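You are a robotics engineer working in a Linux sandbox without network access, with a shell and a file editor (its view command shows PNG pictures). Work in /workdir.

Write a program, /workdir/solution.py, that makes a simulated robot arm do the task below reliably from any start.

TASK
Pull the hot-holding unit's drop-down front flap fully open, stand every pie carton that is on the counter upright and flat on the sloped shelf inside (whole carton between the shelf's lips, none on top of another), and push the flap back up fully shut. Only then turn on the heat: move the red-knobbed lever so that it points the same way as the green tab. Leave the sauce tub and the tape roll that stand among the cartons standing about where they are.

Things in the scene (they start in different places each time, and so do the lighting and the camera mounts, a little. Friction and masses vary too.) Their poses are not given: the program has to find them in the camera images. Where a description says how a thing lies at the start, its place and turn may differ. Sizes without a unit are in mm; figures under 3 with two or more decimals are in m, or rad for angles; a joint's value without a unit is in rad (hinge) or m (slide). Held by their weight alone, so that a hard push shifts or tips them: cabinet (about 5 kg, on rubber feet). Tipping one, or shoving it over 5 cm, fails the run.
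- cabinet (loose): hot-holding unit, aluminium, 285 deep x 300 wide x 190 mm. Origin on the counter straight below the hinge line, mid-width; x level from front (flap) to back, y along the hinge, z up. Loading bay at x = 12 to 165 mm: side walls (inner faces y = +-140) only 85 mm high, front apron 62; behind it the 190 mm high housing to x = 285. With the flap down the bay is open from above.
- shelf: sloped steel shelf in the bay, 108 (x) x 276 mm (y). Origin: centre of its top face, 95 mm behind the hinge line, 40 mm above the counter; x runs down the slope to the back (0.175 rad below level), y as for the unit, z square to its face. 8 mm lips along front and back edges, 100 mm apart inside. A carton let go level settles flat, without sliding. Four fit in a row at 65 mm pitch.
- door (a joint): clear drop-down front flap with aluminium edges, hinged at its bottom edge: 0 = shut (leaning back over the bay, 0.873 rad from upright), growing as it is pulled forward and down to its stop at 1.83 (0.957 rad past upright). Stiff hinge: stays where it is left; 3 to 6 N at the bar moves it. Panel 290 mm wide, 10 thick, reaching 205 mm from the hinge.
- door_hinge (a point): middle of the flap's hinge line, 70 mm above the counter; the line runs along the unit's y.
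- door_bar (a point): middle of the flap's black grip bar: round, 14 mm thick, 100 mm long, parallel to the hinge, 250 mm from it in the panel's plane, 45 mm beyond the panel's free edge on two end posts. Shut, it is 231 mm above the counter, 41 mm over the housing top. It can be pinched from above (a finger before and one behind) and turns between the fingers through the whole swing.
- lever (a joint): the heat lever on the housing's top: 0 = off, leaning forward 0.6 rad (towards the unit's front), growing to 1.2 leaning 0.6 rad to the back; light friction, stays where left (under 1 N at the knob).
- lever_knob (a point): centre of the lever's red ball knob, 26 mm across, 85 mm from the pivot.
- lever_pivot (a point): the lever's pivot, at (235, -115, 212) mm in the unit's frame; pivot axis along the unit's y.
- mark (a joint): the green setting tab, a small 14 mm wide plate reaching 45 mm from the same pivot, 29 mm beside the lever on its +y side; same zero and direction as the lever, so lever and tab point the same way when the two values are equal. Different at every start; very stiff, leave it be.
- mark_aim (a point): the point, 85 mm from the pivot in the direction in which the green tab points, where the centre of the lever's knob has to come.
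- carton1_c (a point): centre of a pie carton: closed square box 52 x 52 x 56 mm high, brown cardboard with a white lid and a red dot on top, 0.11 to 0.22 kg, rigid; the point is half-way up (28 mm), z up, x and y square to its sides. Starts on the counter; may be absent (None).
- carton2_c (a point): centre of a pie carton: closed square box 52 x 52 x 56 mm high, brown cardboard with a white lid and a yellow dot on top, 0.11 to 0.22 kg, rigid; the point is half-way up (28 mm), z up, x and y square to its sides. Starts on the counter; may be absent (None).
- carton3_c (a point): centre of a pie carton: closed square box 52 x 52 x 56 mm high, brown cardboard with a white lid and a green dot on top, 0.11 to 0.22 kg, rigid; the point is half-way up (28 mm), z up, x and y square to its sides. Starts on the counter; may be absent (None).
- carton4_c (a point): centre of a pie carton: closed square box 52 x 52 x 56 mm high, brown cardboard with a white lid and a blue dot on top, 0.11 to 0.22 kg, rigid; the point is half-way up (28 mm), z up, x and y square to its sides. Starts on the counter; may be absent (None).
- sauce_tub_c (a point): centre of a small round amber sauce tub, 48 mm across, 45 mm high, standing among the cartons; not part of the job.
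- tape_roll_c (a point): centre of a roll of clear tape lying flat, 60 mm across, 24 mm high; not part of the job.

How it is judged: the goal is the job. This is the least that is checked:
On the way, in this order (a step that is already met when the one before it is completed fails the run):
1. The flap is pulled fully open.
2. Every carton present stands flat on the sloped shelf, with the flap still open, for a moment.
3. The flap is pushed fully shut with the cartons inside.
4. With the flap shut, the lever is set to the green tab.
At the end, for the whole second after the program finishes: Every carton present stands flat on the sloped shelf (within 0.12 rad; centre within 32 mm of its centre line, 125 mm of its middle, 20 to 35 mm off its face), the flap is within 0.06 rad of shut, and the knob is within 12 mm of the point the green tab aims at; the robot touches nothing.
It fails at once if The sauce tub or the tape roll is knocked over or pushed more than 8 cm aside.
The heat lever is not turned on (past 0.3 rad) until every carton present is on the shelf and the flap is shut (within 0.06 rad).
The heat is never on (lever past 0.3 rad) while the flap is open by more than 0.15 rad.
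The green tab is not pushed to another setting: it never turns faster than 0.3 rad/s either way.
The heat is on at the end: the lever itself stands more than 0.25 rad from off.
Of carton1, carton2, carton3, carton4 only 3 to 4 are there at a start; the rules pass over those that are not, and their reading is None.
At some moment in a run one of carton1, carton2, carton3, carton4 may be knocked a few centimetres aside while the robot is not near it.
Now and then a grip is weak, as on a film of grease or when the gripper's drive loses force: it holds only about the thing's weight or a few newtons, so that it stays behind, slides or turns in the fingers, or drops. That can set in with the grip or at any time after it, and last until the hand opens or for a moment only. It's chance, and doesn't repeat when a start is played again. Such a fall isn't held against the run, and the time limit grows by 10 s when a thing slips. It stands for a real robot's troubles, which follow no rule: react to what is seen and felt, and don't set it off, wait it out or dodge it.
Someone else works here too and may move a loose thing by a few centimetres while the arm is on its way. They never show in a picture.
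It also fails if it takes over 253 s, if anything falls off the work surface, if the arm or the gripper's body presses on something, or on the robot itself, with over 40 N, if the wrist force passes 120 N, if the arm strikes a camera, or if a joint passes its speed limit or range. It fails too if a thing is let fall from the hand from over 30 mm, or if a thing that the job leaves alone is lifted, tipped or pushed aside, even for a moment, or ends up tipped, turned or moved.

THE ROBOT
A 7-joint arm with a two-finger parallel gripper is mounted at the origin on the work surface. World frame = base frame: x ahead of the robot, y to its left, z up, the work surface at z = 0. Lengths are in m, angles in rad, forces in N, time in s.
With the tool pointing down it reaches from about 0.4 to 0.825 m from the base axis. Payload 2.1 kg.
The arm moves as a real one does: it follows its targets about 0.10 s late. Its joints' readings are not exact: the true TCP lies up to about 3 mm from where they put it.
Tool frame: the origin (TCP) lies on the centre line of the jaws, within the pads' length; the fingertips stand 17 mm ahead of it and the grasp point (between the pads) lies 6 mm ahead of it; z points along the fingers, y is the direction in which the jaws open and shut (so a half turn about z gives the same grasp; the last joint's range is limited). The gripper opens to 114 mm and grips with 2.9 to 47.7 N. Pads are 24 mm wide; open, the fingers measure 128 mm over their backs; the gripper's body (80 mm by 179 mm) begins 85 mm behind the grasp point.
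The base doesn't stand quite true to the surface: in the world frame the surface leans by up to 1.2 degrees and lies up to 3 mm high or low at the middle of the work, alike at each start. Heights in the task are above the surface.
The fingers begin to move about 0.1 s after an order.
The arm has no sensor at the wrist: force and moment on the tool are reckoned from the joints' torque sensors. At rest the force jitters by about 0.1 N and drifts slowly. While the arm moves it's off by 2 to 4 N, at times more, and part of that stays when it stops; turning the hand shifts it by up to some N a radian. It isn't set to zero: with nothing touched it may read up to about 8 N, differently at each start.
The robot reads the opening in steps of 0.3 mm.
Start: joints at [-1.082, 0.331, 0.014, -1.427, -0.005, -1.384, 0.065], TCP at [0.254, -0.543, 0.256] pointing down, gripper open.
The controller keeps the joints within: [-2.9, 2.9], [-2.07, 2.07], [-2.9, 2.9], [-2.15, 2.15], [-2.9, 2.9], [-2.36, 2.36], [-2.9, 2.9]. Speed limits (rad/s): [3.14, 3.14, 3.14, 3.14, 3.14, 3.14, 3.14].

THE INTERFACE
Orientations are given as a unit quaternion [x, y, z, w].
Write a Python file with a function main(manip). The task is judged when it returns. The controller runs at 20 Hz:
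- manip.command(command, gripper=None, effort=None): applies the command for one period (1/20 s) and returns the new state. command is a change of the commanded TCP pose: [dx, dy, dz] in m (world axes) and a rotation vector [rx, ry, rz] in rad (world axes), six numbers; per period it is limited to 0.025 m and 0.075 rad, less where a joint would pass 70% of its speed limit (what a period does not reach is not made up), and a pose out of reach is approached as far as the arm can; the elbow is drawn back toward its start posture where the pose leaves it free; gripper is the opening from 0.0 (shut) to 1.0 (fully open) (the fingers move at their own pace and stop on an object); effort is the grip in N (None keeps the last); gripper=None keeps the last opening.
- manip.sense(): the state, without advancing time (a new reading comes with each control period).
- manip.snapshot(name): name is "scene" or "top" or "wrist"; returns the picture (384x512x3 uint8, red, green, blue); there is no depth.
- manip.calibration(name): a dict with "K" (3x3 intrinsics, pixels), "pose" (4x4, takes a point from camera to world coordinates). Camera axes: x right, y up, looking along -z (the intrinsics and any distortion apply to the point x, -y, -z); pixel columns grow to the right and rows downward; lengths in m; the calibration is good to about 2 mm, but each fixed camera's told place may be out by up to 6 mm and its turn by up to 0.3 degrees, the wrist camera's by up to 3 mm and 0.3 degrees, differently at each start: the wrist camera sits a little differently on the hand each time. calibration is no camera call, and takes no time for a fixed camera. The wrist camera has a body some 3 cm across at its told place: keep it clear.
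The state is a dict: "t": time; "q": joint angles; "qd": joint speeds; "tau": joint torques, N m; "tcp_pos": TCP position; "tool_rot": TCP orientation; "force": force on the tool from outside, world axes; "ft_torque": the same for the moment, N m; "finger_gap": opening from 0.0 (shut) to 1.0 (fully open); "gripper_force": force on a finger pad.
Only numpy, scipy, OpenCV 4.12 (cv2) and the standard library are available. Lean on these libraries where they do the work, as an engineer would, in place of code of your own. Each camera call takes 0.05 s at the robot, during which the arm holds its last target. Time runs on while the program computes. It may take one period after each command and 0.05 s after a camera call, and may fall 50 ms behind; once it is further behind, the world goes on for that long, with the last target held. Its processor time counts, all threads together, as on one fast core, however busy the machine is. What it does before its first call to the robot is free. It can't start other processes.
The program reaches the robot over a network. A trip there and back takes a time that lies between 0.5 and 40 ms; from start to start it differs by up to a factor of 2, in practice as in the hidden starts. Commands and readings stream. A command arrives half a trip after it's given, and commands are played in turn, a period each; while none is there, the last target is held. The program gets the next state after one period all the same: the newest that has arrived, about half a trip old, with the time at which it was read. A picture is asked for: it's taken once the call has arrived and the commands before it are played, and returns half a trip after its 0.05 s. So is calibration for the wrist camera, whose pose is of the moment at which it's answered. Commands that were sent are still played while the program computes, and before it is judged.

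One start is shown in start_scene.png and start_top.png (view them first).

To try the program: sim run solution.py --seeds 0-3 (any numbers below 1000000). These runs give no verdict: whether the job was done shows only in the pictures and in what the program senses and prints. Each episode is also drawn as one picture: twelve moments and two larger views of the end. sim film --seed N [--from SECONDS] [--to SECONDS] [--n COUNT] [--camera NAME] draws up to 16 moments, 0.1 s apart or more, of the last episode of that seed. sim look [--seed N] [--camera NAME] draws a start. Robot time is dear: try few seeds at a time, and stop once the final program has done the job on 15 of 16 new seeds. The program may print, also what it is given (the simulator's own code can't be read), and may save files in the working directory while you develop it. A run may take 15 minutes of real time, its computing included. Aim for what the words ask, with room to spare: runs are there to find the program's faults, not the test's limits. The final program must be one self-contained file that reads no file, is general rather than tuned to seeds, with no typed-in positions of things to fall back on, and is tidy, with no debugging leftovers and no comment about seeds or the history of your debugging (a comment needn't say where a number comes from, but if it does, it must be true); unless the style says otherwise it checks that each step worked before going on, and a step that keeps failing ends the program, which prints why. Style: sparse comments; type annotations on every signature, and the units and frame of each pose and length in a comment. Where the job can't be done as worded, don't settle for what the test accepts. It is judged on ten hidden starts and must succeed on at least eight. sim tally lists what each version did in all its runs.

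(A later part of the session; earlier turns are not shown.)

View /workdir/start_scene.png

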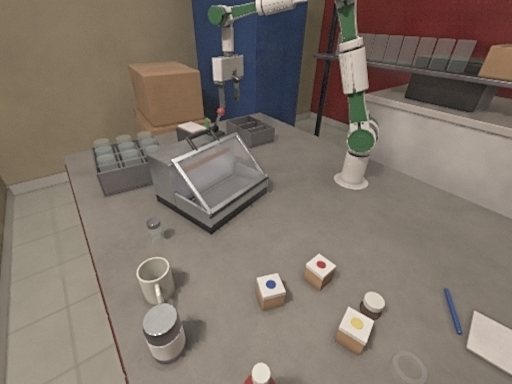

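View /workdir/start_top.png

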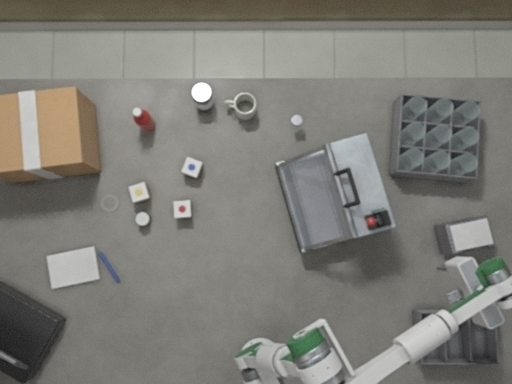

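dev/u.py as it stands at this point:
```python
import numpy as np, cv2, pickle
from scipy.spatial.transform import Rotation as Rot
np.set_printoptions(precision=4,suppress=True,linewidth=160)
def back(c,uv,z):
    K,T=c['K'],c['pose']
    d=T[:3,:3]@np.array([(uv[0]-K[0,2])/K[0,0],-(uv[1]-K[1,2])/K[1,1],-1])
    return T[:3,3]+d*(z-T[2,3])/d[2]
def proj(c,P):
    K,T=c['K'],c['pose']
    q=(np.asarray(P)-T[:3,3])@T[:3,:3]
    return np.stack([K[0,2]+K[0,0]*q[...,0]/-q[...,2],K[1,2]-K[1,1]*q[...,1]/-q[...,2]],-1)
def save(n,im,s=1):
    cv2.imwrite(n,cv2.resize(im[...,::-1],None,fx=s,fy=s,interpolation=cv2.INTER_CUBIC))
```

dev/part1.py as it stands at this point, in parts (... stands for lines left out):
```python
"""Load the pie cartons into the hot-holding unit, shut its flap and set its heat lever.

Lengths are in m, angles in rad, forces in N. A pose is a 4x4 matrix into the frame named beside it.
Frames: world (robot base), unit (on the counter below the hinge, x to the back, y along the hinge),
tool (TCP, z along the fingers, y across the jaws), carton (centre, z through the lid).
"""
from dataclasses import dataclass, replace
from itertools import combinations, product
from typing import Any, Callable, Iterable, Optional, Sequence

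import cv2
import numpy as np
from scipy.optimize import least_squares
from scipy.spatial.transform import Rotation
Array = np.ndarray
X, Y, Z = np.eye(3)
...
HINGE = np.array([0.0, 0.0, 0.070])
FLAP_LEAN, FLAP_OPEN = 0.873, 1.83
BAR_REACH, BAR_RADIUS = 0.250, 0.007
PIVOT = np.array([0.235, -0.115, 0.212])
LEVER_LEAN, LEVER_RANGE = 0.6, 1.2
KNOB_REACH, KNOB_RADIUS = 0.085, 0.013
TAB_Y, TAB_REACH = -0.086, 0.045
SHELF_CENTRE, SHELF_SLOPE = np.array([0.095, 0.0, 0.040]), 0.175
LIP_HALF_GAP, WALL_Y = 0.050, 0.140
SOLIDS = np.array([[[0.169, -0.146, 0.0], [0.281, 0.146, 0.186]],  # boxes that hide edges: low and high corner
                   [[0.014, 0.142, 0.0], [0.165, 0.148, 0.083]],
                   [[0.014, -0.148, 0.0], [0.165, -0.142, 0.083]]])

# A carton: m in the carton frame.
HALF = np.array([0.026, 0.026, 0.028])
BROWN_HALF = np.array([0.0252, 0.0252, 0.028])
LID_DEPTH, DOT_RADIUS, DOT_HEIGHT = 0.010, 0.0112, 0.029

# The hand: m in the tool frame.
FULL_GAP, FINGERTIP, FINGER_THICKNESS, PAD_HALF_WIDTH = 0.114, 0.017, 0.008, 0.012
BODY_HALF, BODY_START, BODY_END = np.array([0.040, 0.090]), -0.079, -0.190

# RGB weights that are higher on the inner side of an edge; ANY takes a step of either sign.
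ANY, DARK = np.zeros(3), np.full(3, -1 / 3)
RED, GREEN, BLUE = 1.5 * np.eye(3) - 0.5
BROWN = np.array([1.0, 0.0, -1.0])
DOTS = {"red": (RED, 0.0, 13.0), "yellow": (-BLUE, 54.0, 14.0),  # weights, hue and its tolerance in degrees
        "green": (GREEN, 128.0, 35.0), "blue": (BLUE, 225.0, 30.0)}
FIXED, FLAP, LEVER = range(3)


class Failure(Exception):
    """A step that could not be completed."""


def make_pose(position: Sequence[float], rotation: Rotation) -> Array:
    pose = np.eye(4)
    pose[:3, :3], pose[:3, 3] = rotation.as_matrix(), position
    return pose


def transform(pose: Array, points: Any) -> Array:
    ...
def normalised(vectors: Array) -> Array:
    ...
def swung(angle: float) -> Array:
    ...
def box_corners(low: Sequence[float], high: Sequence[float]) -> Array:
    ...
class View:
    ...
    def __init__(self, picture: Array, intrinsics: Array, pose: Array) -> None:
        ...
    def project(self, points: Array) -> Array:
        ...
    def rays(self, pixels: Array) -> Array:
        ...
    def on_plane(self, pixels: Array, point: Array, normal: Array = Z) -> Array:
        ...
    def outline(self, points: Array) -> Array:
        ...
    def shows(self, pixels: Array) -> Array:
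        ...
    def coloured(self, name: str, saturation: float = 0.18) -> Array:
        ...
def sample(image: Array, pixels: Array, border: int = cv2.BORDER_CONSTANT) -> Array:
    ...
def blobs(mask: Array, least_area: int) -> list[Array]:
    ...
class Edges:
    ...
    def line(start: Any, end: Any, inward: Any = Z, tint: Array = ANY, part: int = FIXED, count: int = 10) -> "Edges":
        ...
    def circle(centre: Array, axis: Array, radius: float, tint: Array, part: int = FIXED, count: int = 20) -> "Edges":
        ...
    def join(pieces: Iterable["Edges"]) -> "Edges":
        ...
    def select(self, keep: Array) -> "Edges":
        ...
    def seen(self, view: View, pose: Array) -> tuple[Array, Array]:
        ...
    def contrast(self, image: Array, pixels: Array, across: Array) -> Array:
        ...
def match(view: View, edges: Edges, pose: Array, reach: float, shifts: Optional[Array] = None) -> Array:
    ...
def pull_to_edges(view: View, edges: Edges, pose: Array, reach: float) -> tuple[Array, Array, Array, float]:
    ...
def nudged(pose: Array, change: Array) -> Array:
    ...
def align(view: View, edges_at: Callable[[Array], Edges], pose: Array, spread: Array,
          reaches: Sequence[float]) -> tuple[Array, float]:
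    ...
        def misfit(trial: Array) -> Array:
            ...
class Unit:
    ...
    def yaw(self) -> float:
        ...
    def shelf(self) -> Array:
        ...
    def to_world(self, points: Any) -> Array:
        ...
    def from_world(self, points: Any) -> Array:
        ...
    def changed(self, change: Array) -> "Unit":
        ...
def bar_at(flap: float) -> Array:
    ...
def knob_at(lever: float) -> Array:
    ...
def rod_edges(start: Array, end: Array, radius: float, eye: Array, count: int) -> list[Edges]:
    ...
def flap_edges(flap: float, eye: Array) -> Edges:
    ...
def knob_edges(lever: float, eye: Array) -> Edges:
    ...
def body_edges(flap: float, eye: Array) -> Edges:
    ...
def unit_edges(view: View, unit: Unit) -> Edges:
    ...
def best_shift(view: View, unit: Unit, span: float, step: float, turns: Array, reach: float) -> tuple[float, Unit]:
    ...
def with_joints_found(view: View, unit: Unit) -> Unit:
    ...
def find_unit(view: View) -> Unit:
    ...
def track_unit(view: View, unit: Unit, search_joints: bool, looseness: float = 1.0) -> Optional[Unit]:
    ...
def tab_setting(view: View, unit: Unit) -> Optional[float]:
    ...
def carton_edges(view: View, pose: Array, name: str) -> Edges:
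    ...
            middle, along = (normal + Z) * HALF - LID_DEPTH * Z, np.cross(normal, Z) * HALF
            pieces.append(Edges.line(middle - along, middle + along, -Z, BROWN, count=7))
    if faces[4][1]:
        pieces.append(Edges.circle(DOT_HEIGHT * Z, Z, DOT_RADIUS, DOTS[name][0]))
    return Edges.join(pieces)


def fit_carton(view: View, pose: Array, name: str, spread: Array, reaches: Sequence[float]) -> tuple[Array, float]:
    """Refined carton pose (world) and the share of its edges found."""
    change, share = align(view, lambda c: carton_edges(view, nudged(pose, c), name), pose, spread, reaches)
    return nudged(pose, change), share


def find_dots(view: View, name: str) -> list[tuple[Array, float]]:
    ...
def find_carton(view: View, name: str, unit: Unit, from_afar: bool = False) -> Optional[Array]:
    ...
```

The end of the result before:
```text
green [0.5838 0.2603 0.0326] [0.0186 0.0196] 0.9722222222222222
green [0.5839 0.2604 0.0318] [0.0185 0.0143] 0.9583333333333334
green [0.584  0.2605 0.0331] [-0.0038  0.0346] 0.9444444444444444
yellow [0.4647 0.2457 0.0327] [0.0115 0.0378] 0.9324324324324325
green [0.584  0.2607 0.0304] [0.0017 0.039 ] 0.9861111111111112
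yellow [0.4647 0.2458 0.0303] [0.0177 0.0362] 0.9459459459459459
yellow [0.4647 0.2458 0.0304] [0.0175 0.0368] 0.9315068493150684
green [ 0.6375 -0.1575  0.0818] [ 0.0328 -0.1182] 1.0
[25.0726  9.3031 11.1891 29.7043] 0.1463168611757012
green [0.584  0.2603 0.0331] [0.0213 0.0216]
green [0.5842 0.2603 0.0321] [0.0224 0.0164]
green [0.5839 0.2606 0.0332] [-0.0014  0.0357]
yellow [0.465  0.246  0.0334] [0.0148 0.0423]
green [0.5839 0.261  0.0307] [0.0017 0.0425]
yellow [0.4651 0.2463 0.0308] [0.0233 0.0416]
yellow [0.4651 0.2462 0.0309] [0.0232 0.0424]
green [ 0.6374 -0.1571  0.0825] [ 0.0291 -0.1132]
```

```bash
cd /workdir/dev; python3 - <<'E'
s=open('part1.py').read()
s=s.replace("np.array([0.0252, 0.0252, 0.028])","np.array([0.0251, 0.0251, 0.028])").replace("0.010, 0.0112, 0.029","0.0093, 0.0112, 0.0297")
a=s.index('def fit_carton')
s=s[:a]+'''def fit_carton(view: View, trials: Sequence[Array], name: str, reach: float) -> tuple[Array, float]:
    """Refine the best of the trial poses (world); also returns the share of the carton's edges found."""
    pose = max(trials, key=lambda trial: match(view, carton_edges(view, trial, name), trial, reach)[0])
    change, share = align(view, lambda c: carton_edges(view, nudged(pose, c), name), pose,
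                          np.array([0.02, 0.02, 0.02, 0.1, 0.1, 0.2]), (6, 4, 2, 2))
    DEBUG('carton', view, name, nudged(pose, change), share)
    return nudged(pose, change), share


def find_dots(view: View, name: str) -> list[tuple[Array, float]]:
    """Round spots of a colour with white all round them: centre (pixels) and, by their size, depth (m)."""
    dots = []
    turn = np.linspace(0, 2 * np.pi, 24, endpoint=False)
    dim = 0.8 * np.median(view.value[::4, ::4])
    for spot in blobs(view.coloured(name, 0.13), 10):
        strength = view.rgb[spot[:, 1], spot[:, 0]] @ DOTS[name][0]
        spot = spot[strength > 0.45 * np.percentile(strength, 80)]
        if len(spot) < 10:
            continue
        variances, axes = np.linalg.eigh(np.cov(spot.T))
        radii, centre = 2 * np.sqrt(np.abs(variances)), spot.mean(axis=0)
        ring = (centre + 1.75 * (np.c_[np.cos(turn), np.sin(turn)] * radii) @ axes.T)[None]
        white = (sample(view.saturation, ring) < 0.2) & (sample(view.value, ring) > dim)
        if radii[0] > 0.5 * radii[1] and len(spot) > 0.85 * np.pi * radii.prod() and white.mean() > 0.7:
            dots.append((centre, view.focal * DOT_RADIUS / radii[1]))
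    return dots


def standing(dot: Array, support: Array) -> list[Array]:
    """Poses (world) at every turn of a carton that stands square to `support` with its dot at `dot` (m, world)."""
    return [make_pose(dot - DOT_HEIGHT * support[:3, 2], Rotation.from_matrix(support[:3, :3]) * Rotation.from_rotvec(yaw * Z))
            for yaw in np.arange(-np.pi / 4, np.pi / 4, 0.06)]


def over_unit(unit: Unit, point: Array) -> bool:
    x, y, _ = unit.from_world(point)
    return 0.0 < x < 0.3 and abs(y) < 0.16


def spot_cartons(view: View, unit: Unit) -> dict[str, Array]:
    """Rough poses (world) of the cartons that stand on the counter, from the top picture."""
    cartons = {}
    for name in DOTS:
        best = 0.3
        for centre, depth in find_dots(view, name):
            dot = view.on_plane(centre, unit.to_world(2 * HALF * Z))
            if over_unit(unit, dot) or not 0.65 < depth / np.linalg.norm(dot - view.eye) < 1.6:
                continue
            lid = Edges.join(Edges.line((side + Z - np.cross(side, Z)) * HALF, (side + Z + np.cross(side, Z)) * HALF,
                                        -side, -DARK) for side in (X, Y, -X, -Y))
            for pose in standing(dot, unit.pose):
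                score = match(view, lid, pose, 1.2)[0]
                if score > best:
                    cartons[name], best = pose, score
        DEBUG('spot', view, name, best)
    return cartons


def find_carton(view: View, name: str, unit: Unit) -> Optional[Array]:
    """Pose (world) of a more or less upright carton on the counter or in the bay, from a wrist picture."""
    best, best_share = None, 0.7
    for centre, depth in find_dots(view, name):
        dot = view.eye + depth * view.rays(centre)
        if 0.0 < unit.from_world(dot)[2] < 0.16:
            trials = standing(dot, unit.shelf if over_unit(unit, dot) else unit.pose)
            pose, share = fit_carton(view, trials, name, max(1.5, 0.6 / depth))
            if share > best_share:
                best, best_share = pose, share
    return best


def find_held(view: View, name: str, tool: Array) -> Optional[Array]:
    """Pose (tool frame) of the carton between the jaws, whichever way it has turned about them."""
    for centre, depth in find_dots(view, name):
        dot = transform(np.linalg.inv(tool), view.eye + depth * view.rays(centre))
        if np.linalg.norm(dot) < 0.045:
            turns = [Rotation.from_euler("xy", [np.pi, pitch]) for pitch in np.arange(-1.0, 1.0, 0.08)]
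            trials = [tool @ make_pose(dot - turn.apply(DOT_HEIGHT * Z), turn) for turn in turns]
            pose, share = fit_carton(view, trials, name, 3.5)
            if share > 0.65:
                return np.linalg.inv(tool) @ pose
    return None


def carton_corners(pose: Array, margin: float = 0.0) -> Array:
    return transform(pose, box_corners(-HALF - margin, HALF + margin))


def flap_footprint(unit: Unit) -> Array:
    """Points (m, world) that cover the open flap and its handle."""
    out = swung(FLAP_LEAN - FLAP_OPEN)
    return unit.to_world([HINGE + reach * out + y * Y for length, half in ((0.210, 0.148), (0.259, 0.057))
                          for reach in np.linspace(0, length, 15) for y in np.linspace(-half, half, 21)])


def low_clutter(view: View, unit: Unit, carton: Array) -> Array:
    """Points (m, world) on the white lids of whatever stands close to a carton (pose in the world)."""
    own = view.outline(carton_corners(carton, 0.004))
    near = view.outline(carton_corners(carton, 0.045)) & (1 - own) & (1 - view.hidden)
    near &= 1 - view.outline(flap_footprint(unit))
    if not near.any():
        return np.empty((0, 3))
    counter, lid = np.percentile(view.value[near > 0], 55), np.percentile(view.value[own > 0], 75)
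    white = near & (view.value > 0.6 * counter + 0.4 * lid) & (view.saturation < 0.25)
    pixels = np.argwhere(cv2.morphologyEx(white, cv2.MORPH_OPEN, np.ones((3, 3), np.uint8)))[:, ::-1]
    return view.on_plane(pixels, carton[:3, 3] + (HALF[2] - 0.005) * Z)


def tall_clutter(view: View, unit: Unit, cartons: Iterable[Array]) -> Array:
    """Points (m, world) on things larger than the sauce tub, which may reach up to the gripper's body."""
    counter = cv2.medianBlur((view.value * 255).astype(np.uint8), 81) / 255
    things = ((view.value > 1.25 * counter) | (view.saturation > 0.3)).astype(np.uint8)
    things &= 1 - view.outline(unit.to_world(box_corners((-0.02, -0.17, 0.0), (0.3, 0.17, 0.19))))
    for carton in cartons:
        things &= 1 - view.outline(carton_corners(carton, 0.007))
    tub_pixels = np.pi * (0.024 * view.focal / view.eye[2]) ** 2
    pixels = np.concatenate([np.empty((0, 2))] + blobs(things, int(1.7 * tub_pixels)))
    return view.on_plane(pixels[::2], unit.to_world(0.12 * Z))
'''
open('part1.py','w').write(s)
E
cat > part2.py <<'E'


@dataclass
class Grasp:
    yaw: float  # world heading of the tool's x axis, the camera's side
    lean: float  # of the hand from upright, towards the camera's side
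    gap: float  # m
    merit: float


def hand_rotation(yaw: float, lean: float) -> Rotation:
    return Rotation.from_euler("xyz", [np.pi, lean, yaw])


def wrapped(angle: float, around: float = 0.0) -> float:
    return (angle - around + np.pi) % (2 * np.pi) - np.pi + around


def box_distance(points: Array, low: Sequence[float], high: Sequence[float]) -> float:
    outside = np.maximum(np.maximum(np.asarray(low) - points, points - np.asarray(high)), 0.0)
    return float(np.linalg.norm(outside, axis=1).min(initial=1.0))


def plan_grasp(carton: Array, low: Array, tall: Array, liked_yaw: float) -> Grasp:
    """The grasp of a standing carton (pose in the world) that leaves fingers, body and camera the most room."""
    centre, grasps = carton[:3, 3], []
    azimuth = np.arctan2(centre[1], centre[0])
    for quarter, lean in product(range(4), (0.0, 0.25, 0.45)):
        yaw = wrapped(np.arctan2(carton[1, 0], carton[0, 0]) + quarter * np.pi / 2, azimuth)
        if abs(yaw - azimuth) > WRIST_TURN:
            continue
        axes = Rotation.from_rotvec(yaw * Z).as_matrix()[:, :2]
        beside, around = (low - centre) @ axes, (tall - centre) @ axes
        in_line = np.abs(beside[:, 0]) < PAD_HALF_WIDTH + 0.006 + 0.02 * lean
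        finger_room = np.abs(beside[in_line, 1]).min(initial=1.0) - HALF[1]
        sin, cos = np.sin(lean), np.cos(lean)
        camera = 0.08 * cos + 0.16 * sin
        body_room = min(box_distance(around, (-BODY_START * sin - BODY_HALF[0] * cos, -BODY_HALF[1]),
                                     (-BODY_END * sin + BODY_HALF[0] * cos, BODY_HALF[1])),
                        box_distance(around, (0.0, -0.045), (camera + 0.02, 0.045)))
        merit = min((finger_room - FINGER_THICKNESS) / 0.020, body_room / 0.030, 1.0)
        gap = 2 * HALF[1] + np.clip(finger_room - FINGER_THICKNESS, 0.009, 0.026)
        grasps.append(Grasp(yaw, lean, gap, merit - 0.8 * lean - 0.04 * abs(yaw - liked_yaw)))
    return max(grasps, key=lambda grasp: grasp.merit)


def seated(unit: Unit, carton: Array) -> bool:
    """Whether a carton (pose in the world) stands flat on the shelf, wholly between its lips."""
    pose = np.linalg.inv(unit.shelf) @ carton
    half_depth = HALF[0] * (abs(pose[0, 0]) + abs(pose[0, 1]))
    return pose[2, 2] > np.cos(0.11) and abs(pose[0, 3]) + half_depth < LIP_HALF_GAP + 0.002 \
        and abs(pose[1, 3]) < 0.12 and abs(pose[2, 3] - HALF[2]) < 0.012


def free_slot(unit: Unit, shelved: Iterable[Array], to_come: int) -> tuple[float, float]:
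    """The y (m, unit frame) for the next carton, so that all to come share the free room, and the gap (m) beside it."""
    spans = sorted((ys.min(), ys.max()) for ys in (unit.from_world(carton_corners(pose))[:, 1] for pose in shelved))
    bounds = np.r_[-WALL_Y, np.ravel(spans), WALL_Y].reshape(-1, 2)
    lengths, counts = bounds[:, 1] - bounds[:, 0], np.zeros(len(bounds))

    def gaps(extra: int) -> Array:
        return (lengths - (counts + extra) * 2 * HALF[1]) / (counts + extra + 1)

    for _ in range(to_come):
        counts[np.argmax(gaps(1))] += 1
    stretch = np.flatnonzero(counts)[0]
    gap = gaps(0)[stretch]
    return bounds[stretch, 0] + gap + HALF[1], gap


class Robot:
    """The arm. A target is (x, y, z, yaw, lean): the TCP in m, world frame, and the hand's turn as in Grasp."""

    def __init__(self, manip: Any) -> None:
        self.manip = manip
        self.state = manip.sense()
        camera = manip.calibration("wrist")
        self.state = manip.sense()
        self.intrinsics = camera["K"]
        self.mount = np.linalg.inv(self.tool) @ camera["pose"]  # camera to tool
        self.target = np.r_[self.tool[:3, 3], np.arctan2(self.tool[1, 0], self.tool[0, 0]), 0.0]

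    @property
    def tool(self) -> Array:
        """Tool to world, as read."""
        return make_pose(self.state["tcp_pos"], Rotation.from_quat(self.state["tool_rot"]))

    @property
    def gap(self) -> float:
        return self.state["finger_gap"] * FULL_GAP

    @property
    def force(self) -> Array:
        return np.array(self.state["force"])

    def step(self, target: Array) -> None:
        turn = hand_rotation(*target[3:]) * hand_rotation(*self.target[3:]).inv()
        self.state = self.manip.command(np.r_[target[:3] - self.target[:3], turn.as_rotvec()])
        self.target = np.array(target)

    def settle(self) -> None:
        calm = 0
        for _ in range(30):
            before = self.state["tcp_pos"]
            self.step(self.target)
            calm = calm + 1 if np.linalg.norm(self.state["tcp_pos"] - before) < 2e-4 else 0
            if calm == 3:
                return

    def trim(self) -> None:
        """At rest in free space, take out what the arm has fallen short of its target."""
        shift = self.target[:3] - self.state["tcp_pos"]
        turn = (hand_rotation(*self.target[3:]) * Rotation.from_quat(self.state["tool_rot"]).inv()).as_rotvec()
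        if np.linalg.norm(shift) > 0.0015 or np.linalg.norm(turn) > 0.008:
            DEBUG('trim', None, shift*1e3, turn)
            self.state = self.manip.command(np.r_[shift, turn])
            self.step(self.target)
            self.settle()

    def move(self, *targets: Array, speed: float = 0.3, stop: Optional[Callable[[], bool]] = None) -> bool:
        """Pass through the targets at up to `speed` m/s and come to rest; False if `stop` ended it early."""
        path = [self.target]
        for target in targets:
            change = target - path[-1]
            seconds = max(np.linalg.norm(change[:3]) / speed, np.linalg.norm(change[3:]) / TURN_SPEED)
            path += list(np.linspace(path[-1], target, int(seconds / PERIOD) + 2)[1:])
        window = np.hanning(13 if speed > 0.1 else 6)[1:-1]
        padded = np.pad(np.array(path), ((len(window) - 1,) * 2, (0, 0)), mode="edge")
        for point in np.array([np.convolve(column, window / window.sum(), "valid") for column in padded.T]).T[1:]:
            self.step(point)
            if stop is not None and stop():
                return False
        self.settle()
        return stop is None or not stop()

    def at_height(self, z: float) -> Array:
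        """The present target with the TCP at `z` (m, world)."""
        return np.r_[self.target[:2], z, self.target[3:]]

    def travel(self, target: Array, clear: float, stop: Optional[Callable[[], bool]] = None) -> bool:
        """Go to a target by way of a TCP height of at least `clear` (m, world)."""
        height = max(clear, target[2])
        above = np.r_[target[:2], height, target[3:]]
        arrived = self.move(self.at_height(max(height, self.target[2])), above, target, stop=stop)
        if arrived:
            self.trim()
        return arrived

    def lower(self, z: float, speed: float, limit: float) -> bool:
        """Go straight down to `z` (m, world); False, with the push taken off again, if over `limit` N came in the way."""
        rest = self.force[2]
        if self.move(self.at_height(z), speed=speed, stop=lambda: self.force[2] - rest > limit):
            return True
        self.step(self.at_height(self.state["tcp_pos"][2]))
        self.settle()
        return False

    def set_gap(self, gap: float, effort: Optional[float] = None, wait: bool = True) -> None:
        """Order an opening (m) and wait until the fingers stand still."""
        self.state = self.manip.command(np.zeros(6), gap / FULL_GAP, effort)
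        gaps = []
        while wait and len(gaps) < 50 and (len(gaps) < 7 or np.ptp(gaps[-3:]) > 4e-4):
            self.step(self.target)
            gaps.append(self.gap)

    def look(self) -> View:
        """A wrist picture with the fingers and the gripper's body masked."""
        picture = self.manip.snapshot("wrist")
        self.state = self.manip.sense()
        view = View(picture, self.intrinsics, self.tool @ self.mount)
        for side in (-1, 1):
            finger = box_corners((-0.014, side * self.gap / 2, FINGERTIP + 0.002), (0.014, side * (self.gap / 2 + 0.012), -0.08))
            view.hidden |= view.outline(transform(self.tool, finger))
        view.hidden[CARRIAGE_ROW:] = 1
        return view

    def look_from_top(self) -> View:
        camera = self.manip.calibration("top")
        return View(self.manip.snapshot("top"), camera["K"], camera["pose"])


class Mishap(Exception):
    """One try at a step went wrong; the hand is empty and free to go up."""


class Job:
    def __init__(self, manip: Any) -> None:
        self.robot = Robot(manip)
        top = self.robot.look_from_top()
        self.unit = find_unit(top)
        self.unit_is_rough = True
        self.cartons = spot_cartons(top, self.unit)  # last known poses, world
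        self.shelved: dict[str, Array] = {}  # poses in the unit frame
        self.tall = tall_clutter(top, self.unit, self.cartons.values())
        if not self.cartons:
            raise Failure("no carton is to be seen on the counter")

    def run(self) -> None:
        self.swing_flap(FLAP_OPEN)
        self.load_cartons()
        self.swing_flap(0.0)
        self.set_lever()

    def target(self, point: Sequence[float], turn: float, lean: float = 0.0) -> Array:
        """Target with the TCP at `point` (m, unit frame) and the hand turned by `turn` from the unit's x."""
        position = self.unit.to_world(point)
        return np.r_[position, wrapped(self.unit.yaw + turn, np.arctan2(position[1], position[0])), lean]

    def height(self, above_counter: float) -> float:
        """World z (m) of a height above the counter."""
        return self.unit.pose[2, 3] + above_counter

    def refit_unit(self, view: View, search_joints: bool = False) -> None:
        unit = track_unit(view, self.unit, search_joints, 3.0 if self.unit_is_rough else 1.0)
        if unit is None:
            raise Failure("the unit is not to be made out in the wrist picture")
        self.unit, self.unit_is_rough = unit, False

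    def inspect_flap(self) -> View:
        """Measure the unit and its flap from above, looking again if the unit was not where it was expected."""
        for _ in range(3):
            viewpoint = (min(0.17, 0.16 + bar_at(self.unit.flap)[0]), -0.02, HIGH)
            self.robot.travel(self.target(viewpoint, JAWS_FORE_AND_AFT), self.height(HIGH))
            view = self.robot.look()
            self.refit_unit(view, search_joints=True)
            if np.linalg.norm(self.unit.from_world(self.robot.target[:3]) - viewpoint) < 0.03:
                break
        return view

    def swing_flap(self, goal: float) -> None:
        for tries in range(TRIES + 1):
            self.robot.set_gap(FULL_GAP, wait=False)
            self.inspect_flap()
            print(f"flap at {self.unit.flap:.3f} rad")
            if abs(self.unit.flap - goal) < 0.025:
                return
            if tries < TRIES:
                try:
                    self.pinch(bar_at(self.unit.flap), 2 * BAR_RADIUS, 25.0)
                    self.drag_bar(goal)
                except Mishap as mishap:
                    print(mishap)
                self.robot.set_gap(PINCH_GAP)
        raise Failure(f"the flap stays at {self.unit.flap:.2f} rad instead of {goal:.2f}")

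    def pinch(self, point: Array, width: float, effort: float) -> None:
        """Grip the bar or the knob from above with the TCP at `point` (m, unit frame)."""
        robot = self.robot
        robot.set_gap(PINCH_GAP, wait=False)
        robot.travel(self.target(point + 0.04 * Z, JAWS_FORE_AND_AFT), robot.target[2])
        if not robot.lower(self.unit.to_world(point)[2], 0.05, 8.0):
            raise Mishap("a finger met something on the way down")
        self.rest_force = robot.force
        robot.set_gap(0.0, effort)
        if abs(robot.gap - width) > 0.005:
            raise Mishap(f"the jaws closed to {robot.gap * 1000:.0f} mm instead of {width * 1000:.0f}")

    def drag_bar(self, goal: float) -> None:
        """Carry the pinched bar round the hinge until the flap meets its stop, giving way to forces across the arc."""
        robot, unit = self.robot, self.unit
        angle, direction = unit.flap, np.sign(goal - unit.flap)
        rate, give, drags = 0.0, np.zeros(2), []
        while direction * (angle - goal) < 0.15:
            x, _, z = unit.from_world(robot.state["tcp_pos"]) - HINGE
            unit.flap = FLAP_LEAN - np.arctan2(x, z)
            remaining = direction * (goal - unit.flap)
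            force = unit.pose[:3, :3].T @ (robot.force - self.rest_force)
            outward = swung(FLAP_LEAN - unit.flap)
            across = np.array([force @ outward, force[1]])
            drags.append(direction * force @ np.cross(Y, outward))
            DEBUG('drag', None, angle, unit.flap, drags[-1], across, give*1e3, robot.gap*1e3, robot.state['gripper_force'])
            if abs(robot.gap - 2 * BAR_RADIUS) > 0.007:
                raise Mishap("the bar slipped from the fingers")
            if np.mean(drags[-3:]) > (STOP_FORCE if remaining < 0.06 else 1.6 * STOP_FORCE):
                break
            give = np.clip(give + 3e-5 * (across - np.clip(across, -2.5, 2.5)), -0.015, 0.015)
            rate = min(rate + 0.04, np.clip(1.5 * (remaining - 0.05), 0.08, 0.45))
            angle += direction * rate * PERIOD
            point = bar_at(angle) + give[0] * swung(FLAP_LEAN - angle) + give[1] * Y
            robot.step(np.r_[unit.to_world(point), robot.target[3:]])
        robot.move(np.r_[(robot.target[:3] + 2 * robot.state["tcp_pos"]) / 3, robot.target[3:]], speed=0.05)

    def load_cartons(self) -> None:
        mishaps = 0
        while len(self.shelved) < len(self.cartons):
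            if mishaps > 2 * TRIES:
                raise Failure(f"cartons not on the shelf: {', '.join(self.cartons.keys() - self.shelved.keys())}")
            before = len(self.shelved)
            try:
                name, grasp = self.choose_carton()
                self.shelve(name, self.pick(name, grasp))
            except Mishap as mishap:
                print(mishap)
                if not str(mishap).startswith("the dropped"):
                    mishaps += 1
                    continue
            self.inspect_shelf()
            mishaps += len(self.shelved) <= before

    def loading_yaw(self) -> float:
        return self.target(SHELF_CENTRE, JAWS_SIDEWAYS)[3]

    def plan(self, view: View, carton: Array) -> Grasp:
        tall = np.concatenate([self.tall, flap_footprint(self.unit)])
        return plan_grasp(carton, low_clutter(view, self.unit, carton), tall, self.loading_yaw())

    def choose_carton(self) -> tuple[str, Grasp]:
        """The waiting carton that is easiest to grasp."""
        top = self.robot.look_from_top()
        self.cartons.update(spot_cartons(top, self.unit))
        grasps = {name: self.plan(top, pose) for name, pose in self.cartons.items() if name not in self.shelved}
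        return max(grasps.items(), key=lambda entry: entry[1].merit)

    def sight_carton(self, name: str) -> tuple[View, Array]:
        view = self.robot.look()
        pose = find_carton(view, name, self.unit)
        if pose is None:
            raise Mishap(f"the {name} carton is not where it was")
        self.cartons[name] = pose
        return view, pose

    def pick(self, name: str, grasp: Grasp) -> Array:
        """Grip a carton and lift it a little; returns its pose in the tool frame."""
        robot = self.robot
        robot.set_gap(FULL_GAP, wait=False)
        clear = self.height(TRAVEL)
        robot.travel(np.r_[self.cartons[name][:2, 3], clear, grasp.yaw, 0.0], clear)
        view, pose = self.sight_carton(name)
        grasp = self.plan(view, pose)
        DEBUG('grasp', None, name, grasp)
        robot.set_gap(grasp.gap, wait=False)
        reach = FINGERTIP * np.cos(grasp.lean) + PAD_HALF_WIDTH * np.sin(grasp.lean)
        robot.travel(np.r_[transform(pose, HALF * Z) + (reach + 0.02) * Z, grasp.yaw, grasp.lean], clear)

        planned, (_, pose) = pose, self.sight_carton(name)
        yaw = grasp.yaw + wrapped(4 * (np.arctan2(pose[1, 0], pose[0, 0]) - grasp.yaw)) / 4
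        if np.linalg.norm(pose[:2, 3] - planned[:2, 3]) > 0.008 or abs(yaw - grasp.yaw) > 0.15:
            raise Mishap(f"the {name} carton was moved during the approach")
        grip = transform(pose, HALF * Z) + (reach - GRIP_DEPTH) * Z
        robot.move(np.r_[grip[:2], robot.target[2], yaw, grasp.lean], speed=0.05)
        if not robot.lower(grip[2], 0.05, 8.0):
            raise Mishap("a finger met something on the way down")
        if np.linalg.norm(self.sight_carton(name)[1][:2, 3] - pose[:2, 3]) > 0.008:
            raise Mishap(f"the {name} carton was moved during the approach")

        robot.set_gap(0.0, CARTON_EFFORT)
        gripped = find_held(robot.look(), name, robot.tool) if self.holding() else None
        if gripped is not None:
            robot.move(robot.at_height(grip[2] + 0.02), speed=0.08)
            held = find_held(robot.look(), name, robot.tool)
            DEBUG('held', None, gripped[:3,3]*1e3, held is not None and (held[:3,3]*1e3, held[:2,2]), robot.gap, robot.state['gripper_force'])
            if self.holding() and held is not None and same_hold(gripped, held):
                # The jaws centre the carton, so a sideways offset is the error of the camera's mount.
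                robot.mount[1, 3] -= held[1, 3]
                held[1, 3] = 0.0
                return held
            robot.lower(grip[2], 0.03, 5.0)
        robot.set_gap(grasp.gap)
        raise Mishap(f"the {name} carton did not come up firmly in the hand")

    def holding(self) -> bool:
        return abs(self.robot.gap - 2 * HALF[1]) < 0.005

    def look_into_bay(self, name: str, held: Array) -> Array:
        """Refit the unit and the shelved cartons past the held one; returns its pose (tool frame) as now seen."""
        robot = self.robot
        view = robot.look()
        seen = find_held(view, name, robot.tool)
        DEBUG('held', None, seen is not None and (seen[:3,3]*1e3, seen[:2,2]), robot.gap, robot.state['gripper_force'])
        held = held if seen is None else seen
        view.hidden |= view.outline(carton_corners(robot.tool @ held, 0.003))
        self.refit_unit(self.without_shelved(view))
        for other in self.shelved:
            pose = find_carton(view, other, self.unit)
            if pose is not None:
                self.shelved[other] = np.linalg.inv(self.unit.pose) @ pose
        return held

    def without_shelved(self, view: View) -> View:
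        """The view with the shelved cartons masked too."""
        masked = copy(view)
        for pose in self.shelved.values():
            masked.hidden = masked.hidden | view.outline(carton_corners(self.unit.pose @ pose, 0.003))
        return masked

    def seat_target(self, held: Array) -> Array:
        """Target at which the held carton (pose in the tool frame) is level and just touches the shelf in its slot."""
        y, gap = free_slot(self.unit, [self.unit.pose @ pose for pose in self.shelved.values()],
                           len(self.cartons) - len(self.shelved))
        DEBUG('slot', None, y, gap)
        z = SHELF_CENTRE[2] + (SHELF_CENTRE[0] - SEAT_X + HALF[0]) * np.tan(SHELF_SLOPE) + HALF[2]
        target = self.target((SEAT_X, y, z), JAWS_SIDEWAYS, np.clip(np.arctan2(-held[0, 2], -held[2, 2]), -0.08, 0.6))
        target[:3] -= hand_rotation(*target[3:]).apply(held[:3, 3])
        return target

    def shelve(self, name: str, held: Array) -> None:
        robot = self.robot

        def dropped() -> bool:
            return not self.holding()

        def carry(target: Array, clear: float) -> None:
            if not robot.travel(target, clear, dropped):
                robot.settle()
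                raise Mishap(f"the dropped {name} carton has to be found again")

        carry(self.target(BAY_VIEWPOINT, JAWS_SIDEWAYS, robot.target[4]), self.height(TRAVEL))
        for _ in range(TRIES):
            held = self.look_into_bay(name, held)
            seat = self.seat_target(held)
            hover = seat + np.r_[HOVER * Z, 0.0, 0.0]
            if np.linalg.norm(hover[:3] - robot.target[:3]) > 0.006:
                carry(hover, hover[2])
                continue
            robot.move(hover, speed=0.05)
            if robot.lower(seat[2] + 0.007, 0.05, 8.0):
                touched = not robot.lower(seat[2] - 0.006, 0.012, 4.0)
                DEBUG('seat', None, touched, (robot.state['tcp_pos']-seat[:3])*1e3)
                robot.set_gap(2 * HALF[1] + 0.005)
                robot.move(hover, speed=0.08)
                return
            print(f"the {name} carton's way down is blocked")
            robot.move(hover, speed=0.08)
        raise Failure(f"the {name} carton does not go into its slot")

    def inspect_shelf(self) -> None:
        self.robot.set_gap(FULL_GAP, wait=False)
        self.robot.travel(self.target(BAY_VIEWPOINT, JAWS_SIDEWAYS), self.height(TRAVEL))
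        view = self.robot.look()
        self.refit_unit(self.without_shelved(view))
        self.shelved = {}
        for name in self.cartons:
            pose = find_carton(view, name, self.unit)
            if pose is not None:
                self.cartons[name] = pose
                p=np.linalg.inv(self.unit.shelf)@pose; DEBUG('shelf', None, name, p[:3,3]*1e3, p[:2,2], p[1,0])
                if seated(self.unit, pose):
                    self.shelved[name] = np.linalg.inv(self.unit.pose) @ pose
        print(f"on the shelf: {', '.join(self.shelved) or 'nothing'}")

    def set_lever(self) -> None:
        robot = self.robot
        for tries in range(TRIES + 1):
            robot.set_gap(FULL_GAP, wait=False)
            robot.travel(self.target(LEVER_VIEWPOINT, JAWS_FORE_AND_AFT, 0.45), self.height(LEVER_VIEWPOINT[2]))
            view = robot.look()
            self.refit_unit(view, search_joints=True)
            start, goal = self.unit.lever, tab_setting(view, self.unit)
            if goal is None:
                continue
            print(f"lever at {start:.3f} rad, tab at {goal:.3f} rad, flap at {self.unit.flap:.3f} rad")
            if abs(start - goal) < 0.04:
                return
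            if tries < TRIES:
                try:
                    self.pinch(knob_at(start) + KNOB_GRIP * Z, 2 * KNOB_RADIUS, 8.0)
                    arc = [self.target(knob_at(a) + KNOB_GRIP * Z, JAWS_FORE_AND_AFT) for a in np.linspace(start, goal, 8)]
                    robot.move(*arc, speed=0.04)
                    DEBUG('knob', None, robot.force-self.rest_force, (robot.state['tcp_pos']-robot.target[:3])*1e3, robot.gap)
                    self.unit.lever = goal
                except Mishap as mishap:
                    print(mishap)
                robot.set_gap(PINCH_GAP)
        raise Failure("the lever could not be set to the tab")


def same_hold(before: Array, after: Array) -> bool:
    """Whether a carton has kept its pose (tool frame) in the hand."""
    return np.linalg.norm(after[:3, 3] - before[:3, 3]) < 0.004 and after[:3, 2] @ before[:3, 2] > np.cos(0.1)


def main(manip: Any) -> None:
    try:
        Job(manip).run()
    except Failure as failure:
        print(f"stopped: {failure}")
    else:
        print("done")
E
python3 - <<'E'
s=open('/workdir/dev/part1.py').read()
s=s.replace("from dataclasses","from copy import copy\nfrom dataclasses")
s=s.replace("""-0.079, -0.190
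""","""-0.079, -0.190
CARRIAGE_ROW = 335  # the gripper fills the wrist picture from this pixel row down

# Motion: s, rad/s, rad from the arm's plane.
PERIOD, TURN_SPEED, WRIST_TURN = 0.05, 1.1, 2.5
# TCP places, m in the unit frame: TRAVEL clears the open flap with a carton in hand, HIGH clears it at any angle.
TRAVEL, HIGH, SEAT_X = 0.29, 0.42, 0.093
BAY_VIEWPOINT, LEVER_VIEWPOINT = (0.115, 0.0, TRAVEL), (0.215, -0.04, 0.35)
# Turns of the hand from the unit's x. In the bay only jaws that open sideways keep the body off the housing.
JAWS_FORE_AND_AFT, JAWS_SIDEWAYS = np.pi / 2, np.pi
# m: fingertips below a carton's lid, carton above its seat, TCP above the knob's centre, jaws before a pinch.
GRIP_DEPTH, HOVER, KNOB_GRIP, PINCH_GAP = 0.027, 0.075, 0.008, 0.048
CARTON_EFFORT, STOP_FORCE = 35.0, 13.0
TRIES = 4
""")
open('/workdir/dev/part1.py','w').write(s)
E
cat > build.py <<'E'
import re,sys
src=open('/workdir/dev/part1.py').read()+open('/workdir/dev/part2.py').read()
clean=''.join(l for l in src.splitlines(True) if 'DEBUG(' not in l)
open('/workdir/solution.py','w').write(clean)
open('/workdir/dev/dbg.py','w').write(src.replace('def main(','def real_main(')+open('/workdir/dev/hook.py').read())
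E
cat > hook.py <<'E'

import pickle, builtins, time, traceback, hashlib
np.set_printoptions(precision=3,suppress=True,linewidth=170)
LOG=[];TXT=[];NOW=[0.0]
class Rec:
    def __init__(s,m): s.m=m; s.pics=[]; s.states=[]
    def command(s,c,*a):
        r=s.m.command(c,*a); s.states.append(r); NOW[0]=r['t']; return r
    def sense(s): return s.m.sense()
    def calibration(s,n): return s.m.calibration(n)
    def snapshot(s,n):
        im=s.m.snapshot(n); s.pics.append((n,im,s.m.sense())); return im
def DEBUG(k,v,*a):
    LOG.append((k,NOW[0],len(REC.pics)-1,None if v is None else (v.pose,v.focal,v.centre),tuple(vars(x).copy() if isinstance(x,Unit) else x for x in a)))
    if k=='unit': u=a[0]; a=(np.r_[u.pose[:3,3]*1e3,u.pose[:2,2],u.yaw,u.flap,u.lever],a[1])
    if k=='carton': a=(a[0],a[1][:3,3]*1e3,a[1][:2,2],a[2])
    TXT.append(f"{NOW[0]:6.1f} #{len(REC.pics)-1} {k} "+' '.join(f'{x:.3f}' if isinstance(x,float) else str(x) for x in a))
def print(*a):
    builtins.print(f"{NOW[0]:6.1f}",*a); TXT.append(f"{NOW[0]:6.1f} >>> "+' '.join(map(str,a)))
def main(m):
    global REC
    REC=Rec(m)
    try: real_main(REC)
    except Exception: print(traceback.format_exc())
    tag=hashlib.md5(REC.pics[0][1].tobytes()).hexdigest()[:6]
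    builtins.print('tag',tag)
    open(f'dev/logs/{tag}.txt','w').write('\n'.join(TXT))
    pickle.dump((REC.pics,REC.states,LOG,m.calibration('top')),open(f'dev/logs/{tag}.pkl','wb'))
E
mkdir -p logs; python3 build.py
cat > t3.py <<'E'
import builtins,pickle,time
from u import *
builtins.DEBUG=lambda k,v,*a: print(a[0],round(a[1],2),end=' ') if k=='spot' else None
from part1 import *
c=pickle.load(open('p0.pkl','rb'))['top'][1];ims=[]
for s in range(24):
    im=cv2.imread(f'looks/top_{s}.png')[...,::-1].copy();v=View(im,c['K'],c['pose']);u=find_unit(v);C=spot_cartons(v,u)
    print(s,u.pose[:2,3],round(u.yaw,2),round(u.flap,2),round(u.lever,2),list(C))
    for q in v.project(tall_clutter(v,u,C.values())).astype(int): im[q[1],q[0]]=(255,0,255)
    for p in C.values():
        for q in v.project(low_clutter(v,u,p)).astype(int): im[q[1],q[0]]=(255,255,0)
        for q in v.project(carton_corners(p)[1::2]).round().astype(int): im[q[1],q[0]]=(255,0,0)
    for q in unit_edges(v,u).seen(v,u.pose)[0].round().astype(int): im[q[1],q[0]]=(0,255,255)
    ims.append(im[60:300,70:430])
save('a.png',np.vstack([np.hstack(ims[r*4:r*4+4]) for r in range(6)]),1.35)
E
OMP_NUM_THREADS=1 python3 t3.py
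```

View /workdir/dev/a.png

```text
red 0.3 yellow 0.89 green 0.9 blue 0.89 0 [ 0.5258 -0.0809] -1.35 0.04 0.12 ['yellow', 'green', 'blue']
red 0.9 yellow 0.9 green 0.3 blue 0.9 1 [ 0.4844 -0.0967] -1.11 0.03 0.09 ['red', 'yellow', 'blue']
red 0.83 yellow 0.83 green 0.83 blue 0.82 2 [ 0.5164 -0.115 ] -1.35 0.99 0.09 ['red', 'yellow', 'green', 'blue']
red 0.88 yellow 0.3 green 0.9 blue 0.88 3 [ 0.5311 -0.1531] -1.25 0.03 0.08 ['red', 'green', 'blue']
red 0.92 yellow 0.91 green 0.89 blue 0.91 4 [ 0.5101 -0.1333] -1.35 0.03 0.09 ['red', 'yellow', 'green', 'blue']
red 0.3 yellow 0.89 green 0.9 blue 0.88 5 [ 0.5669 -0.1138] -1.28 0.02 0.06 ['yellow', 'green', 'blue']
red 0.3 yellow 0.81 green 0.82 blue 0.78 6 [ 0.5361 -0.1119] -1.28 0.03 0.0 ['yellow', 'green', 'blue']
red 0.89 yellow 0.9 green 0.89 blue 0.91 7 [ 0.5732 -0.0662] -1.28 0.02 0.08 ['red', 'yellow', 'green', 'blue']
red 0.84 yellow 0.83 green 0.3 blue 0.88 8 [ 0.4883 -0.1183] -1.18 0.04 0.09 ['red', 'yellow', 'blue']
red 0.93 yellow 0.3 green 0.92 blue 0.92 9 [ 0.5254 -0.1089] -1.14 0.02 0.08 ['red', 'green', 'blue']
red 0.86 yellow 0.86 green 0.87 blue 0.86 10 [ 0.535  -0.1389] -1.35 0.0 0.09 ['red', 'yellow', 'green', 'blue']
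red 0.92 yellow 0.3 green 0.92 blue 0.92 11 [ 0.4986 -0.0838] -1.28 0.0 0.09 ['red', 'green', 'blue']
red 0.84 yellow 0.82 green 0.87 blue 0.84 12 [ 0.5543 -0.032 ] -1.32 0.03 0.19 ['red', 'yellow', 'green', 'blue']
red 0.86 yellow 0.87 green 0.87 blue 0.84 13 [ 0.5088 -0.122 ] -1.27 0.02 0.09 ['red', 'yellow', 'green', 'blue']
red 0.87 yellow 0.83 green 0.88 blue 0.83 14 [ 0.5106 -0.0886] -1.1 0.02 0.09 ['red', 'yellow', 'green', 'blue']
red 0.3 yellow 0.3 green 0.3 blue 0.88 15 [0.7282 0.0594] 2.04 0.84 0.0 ['blue']
red 0.86 yellow 0.84 green 0.86 blue 0.3 16 [ 0.4982 -0.1259] -1.24 0.03 0.08 ['red', 'yellow', 'green']
red 0.87 yellow 0.86 green 0.87 blue 0.85 17 [ 0.5548 -0.1616] -1.28 0.0 0.09 ['red', 'yellow', 'green', 'blue']
red 0.86 yellow 0.85 green 0.86 blue 0.81 18 [ 0.4845 -0.1181] -1.36 0.0 0.03 ['red', 'yellow', 'green', 'blue']
red 0.9 yellow 0.87 green 0.87 blue 0.3 19 [ 0.5197 -0.0391] -1.32 0.03 0.11 ['red', 'yellow', 'green']
Traceback (most recent call last):
  File "/workdir/dev/t3.py", line 7, in <module>
    im=cv2.imread(f'looks/top_{s}.png')[...,::-1].copy();v=View(im,c['K'],c['pose']);u=find_unit(v);C=spot_cartons(v,u)
                                                                                       ~~~~~~~~~^^^
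  File "/workdir/dev/part1.py", line 371, in find_unit
    raise Failure("the unit is not to be seen in the top picture")
part1.Failure: the unit is not to be seen in the top picture
```

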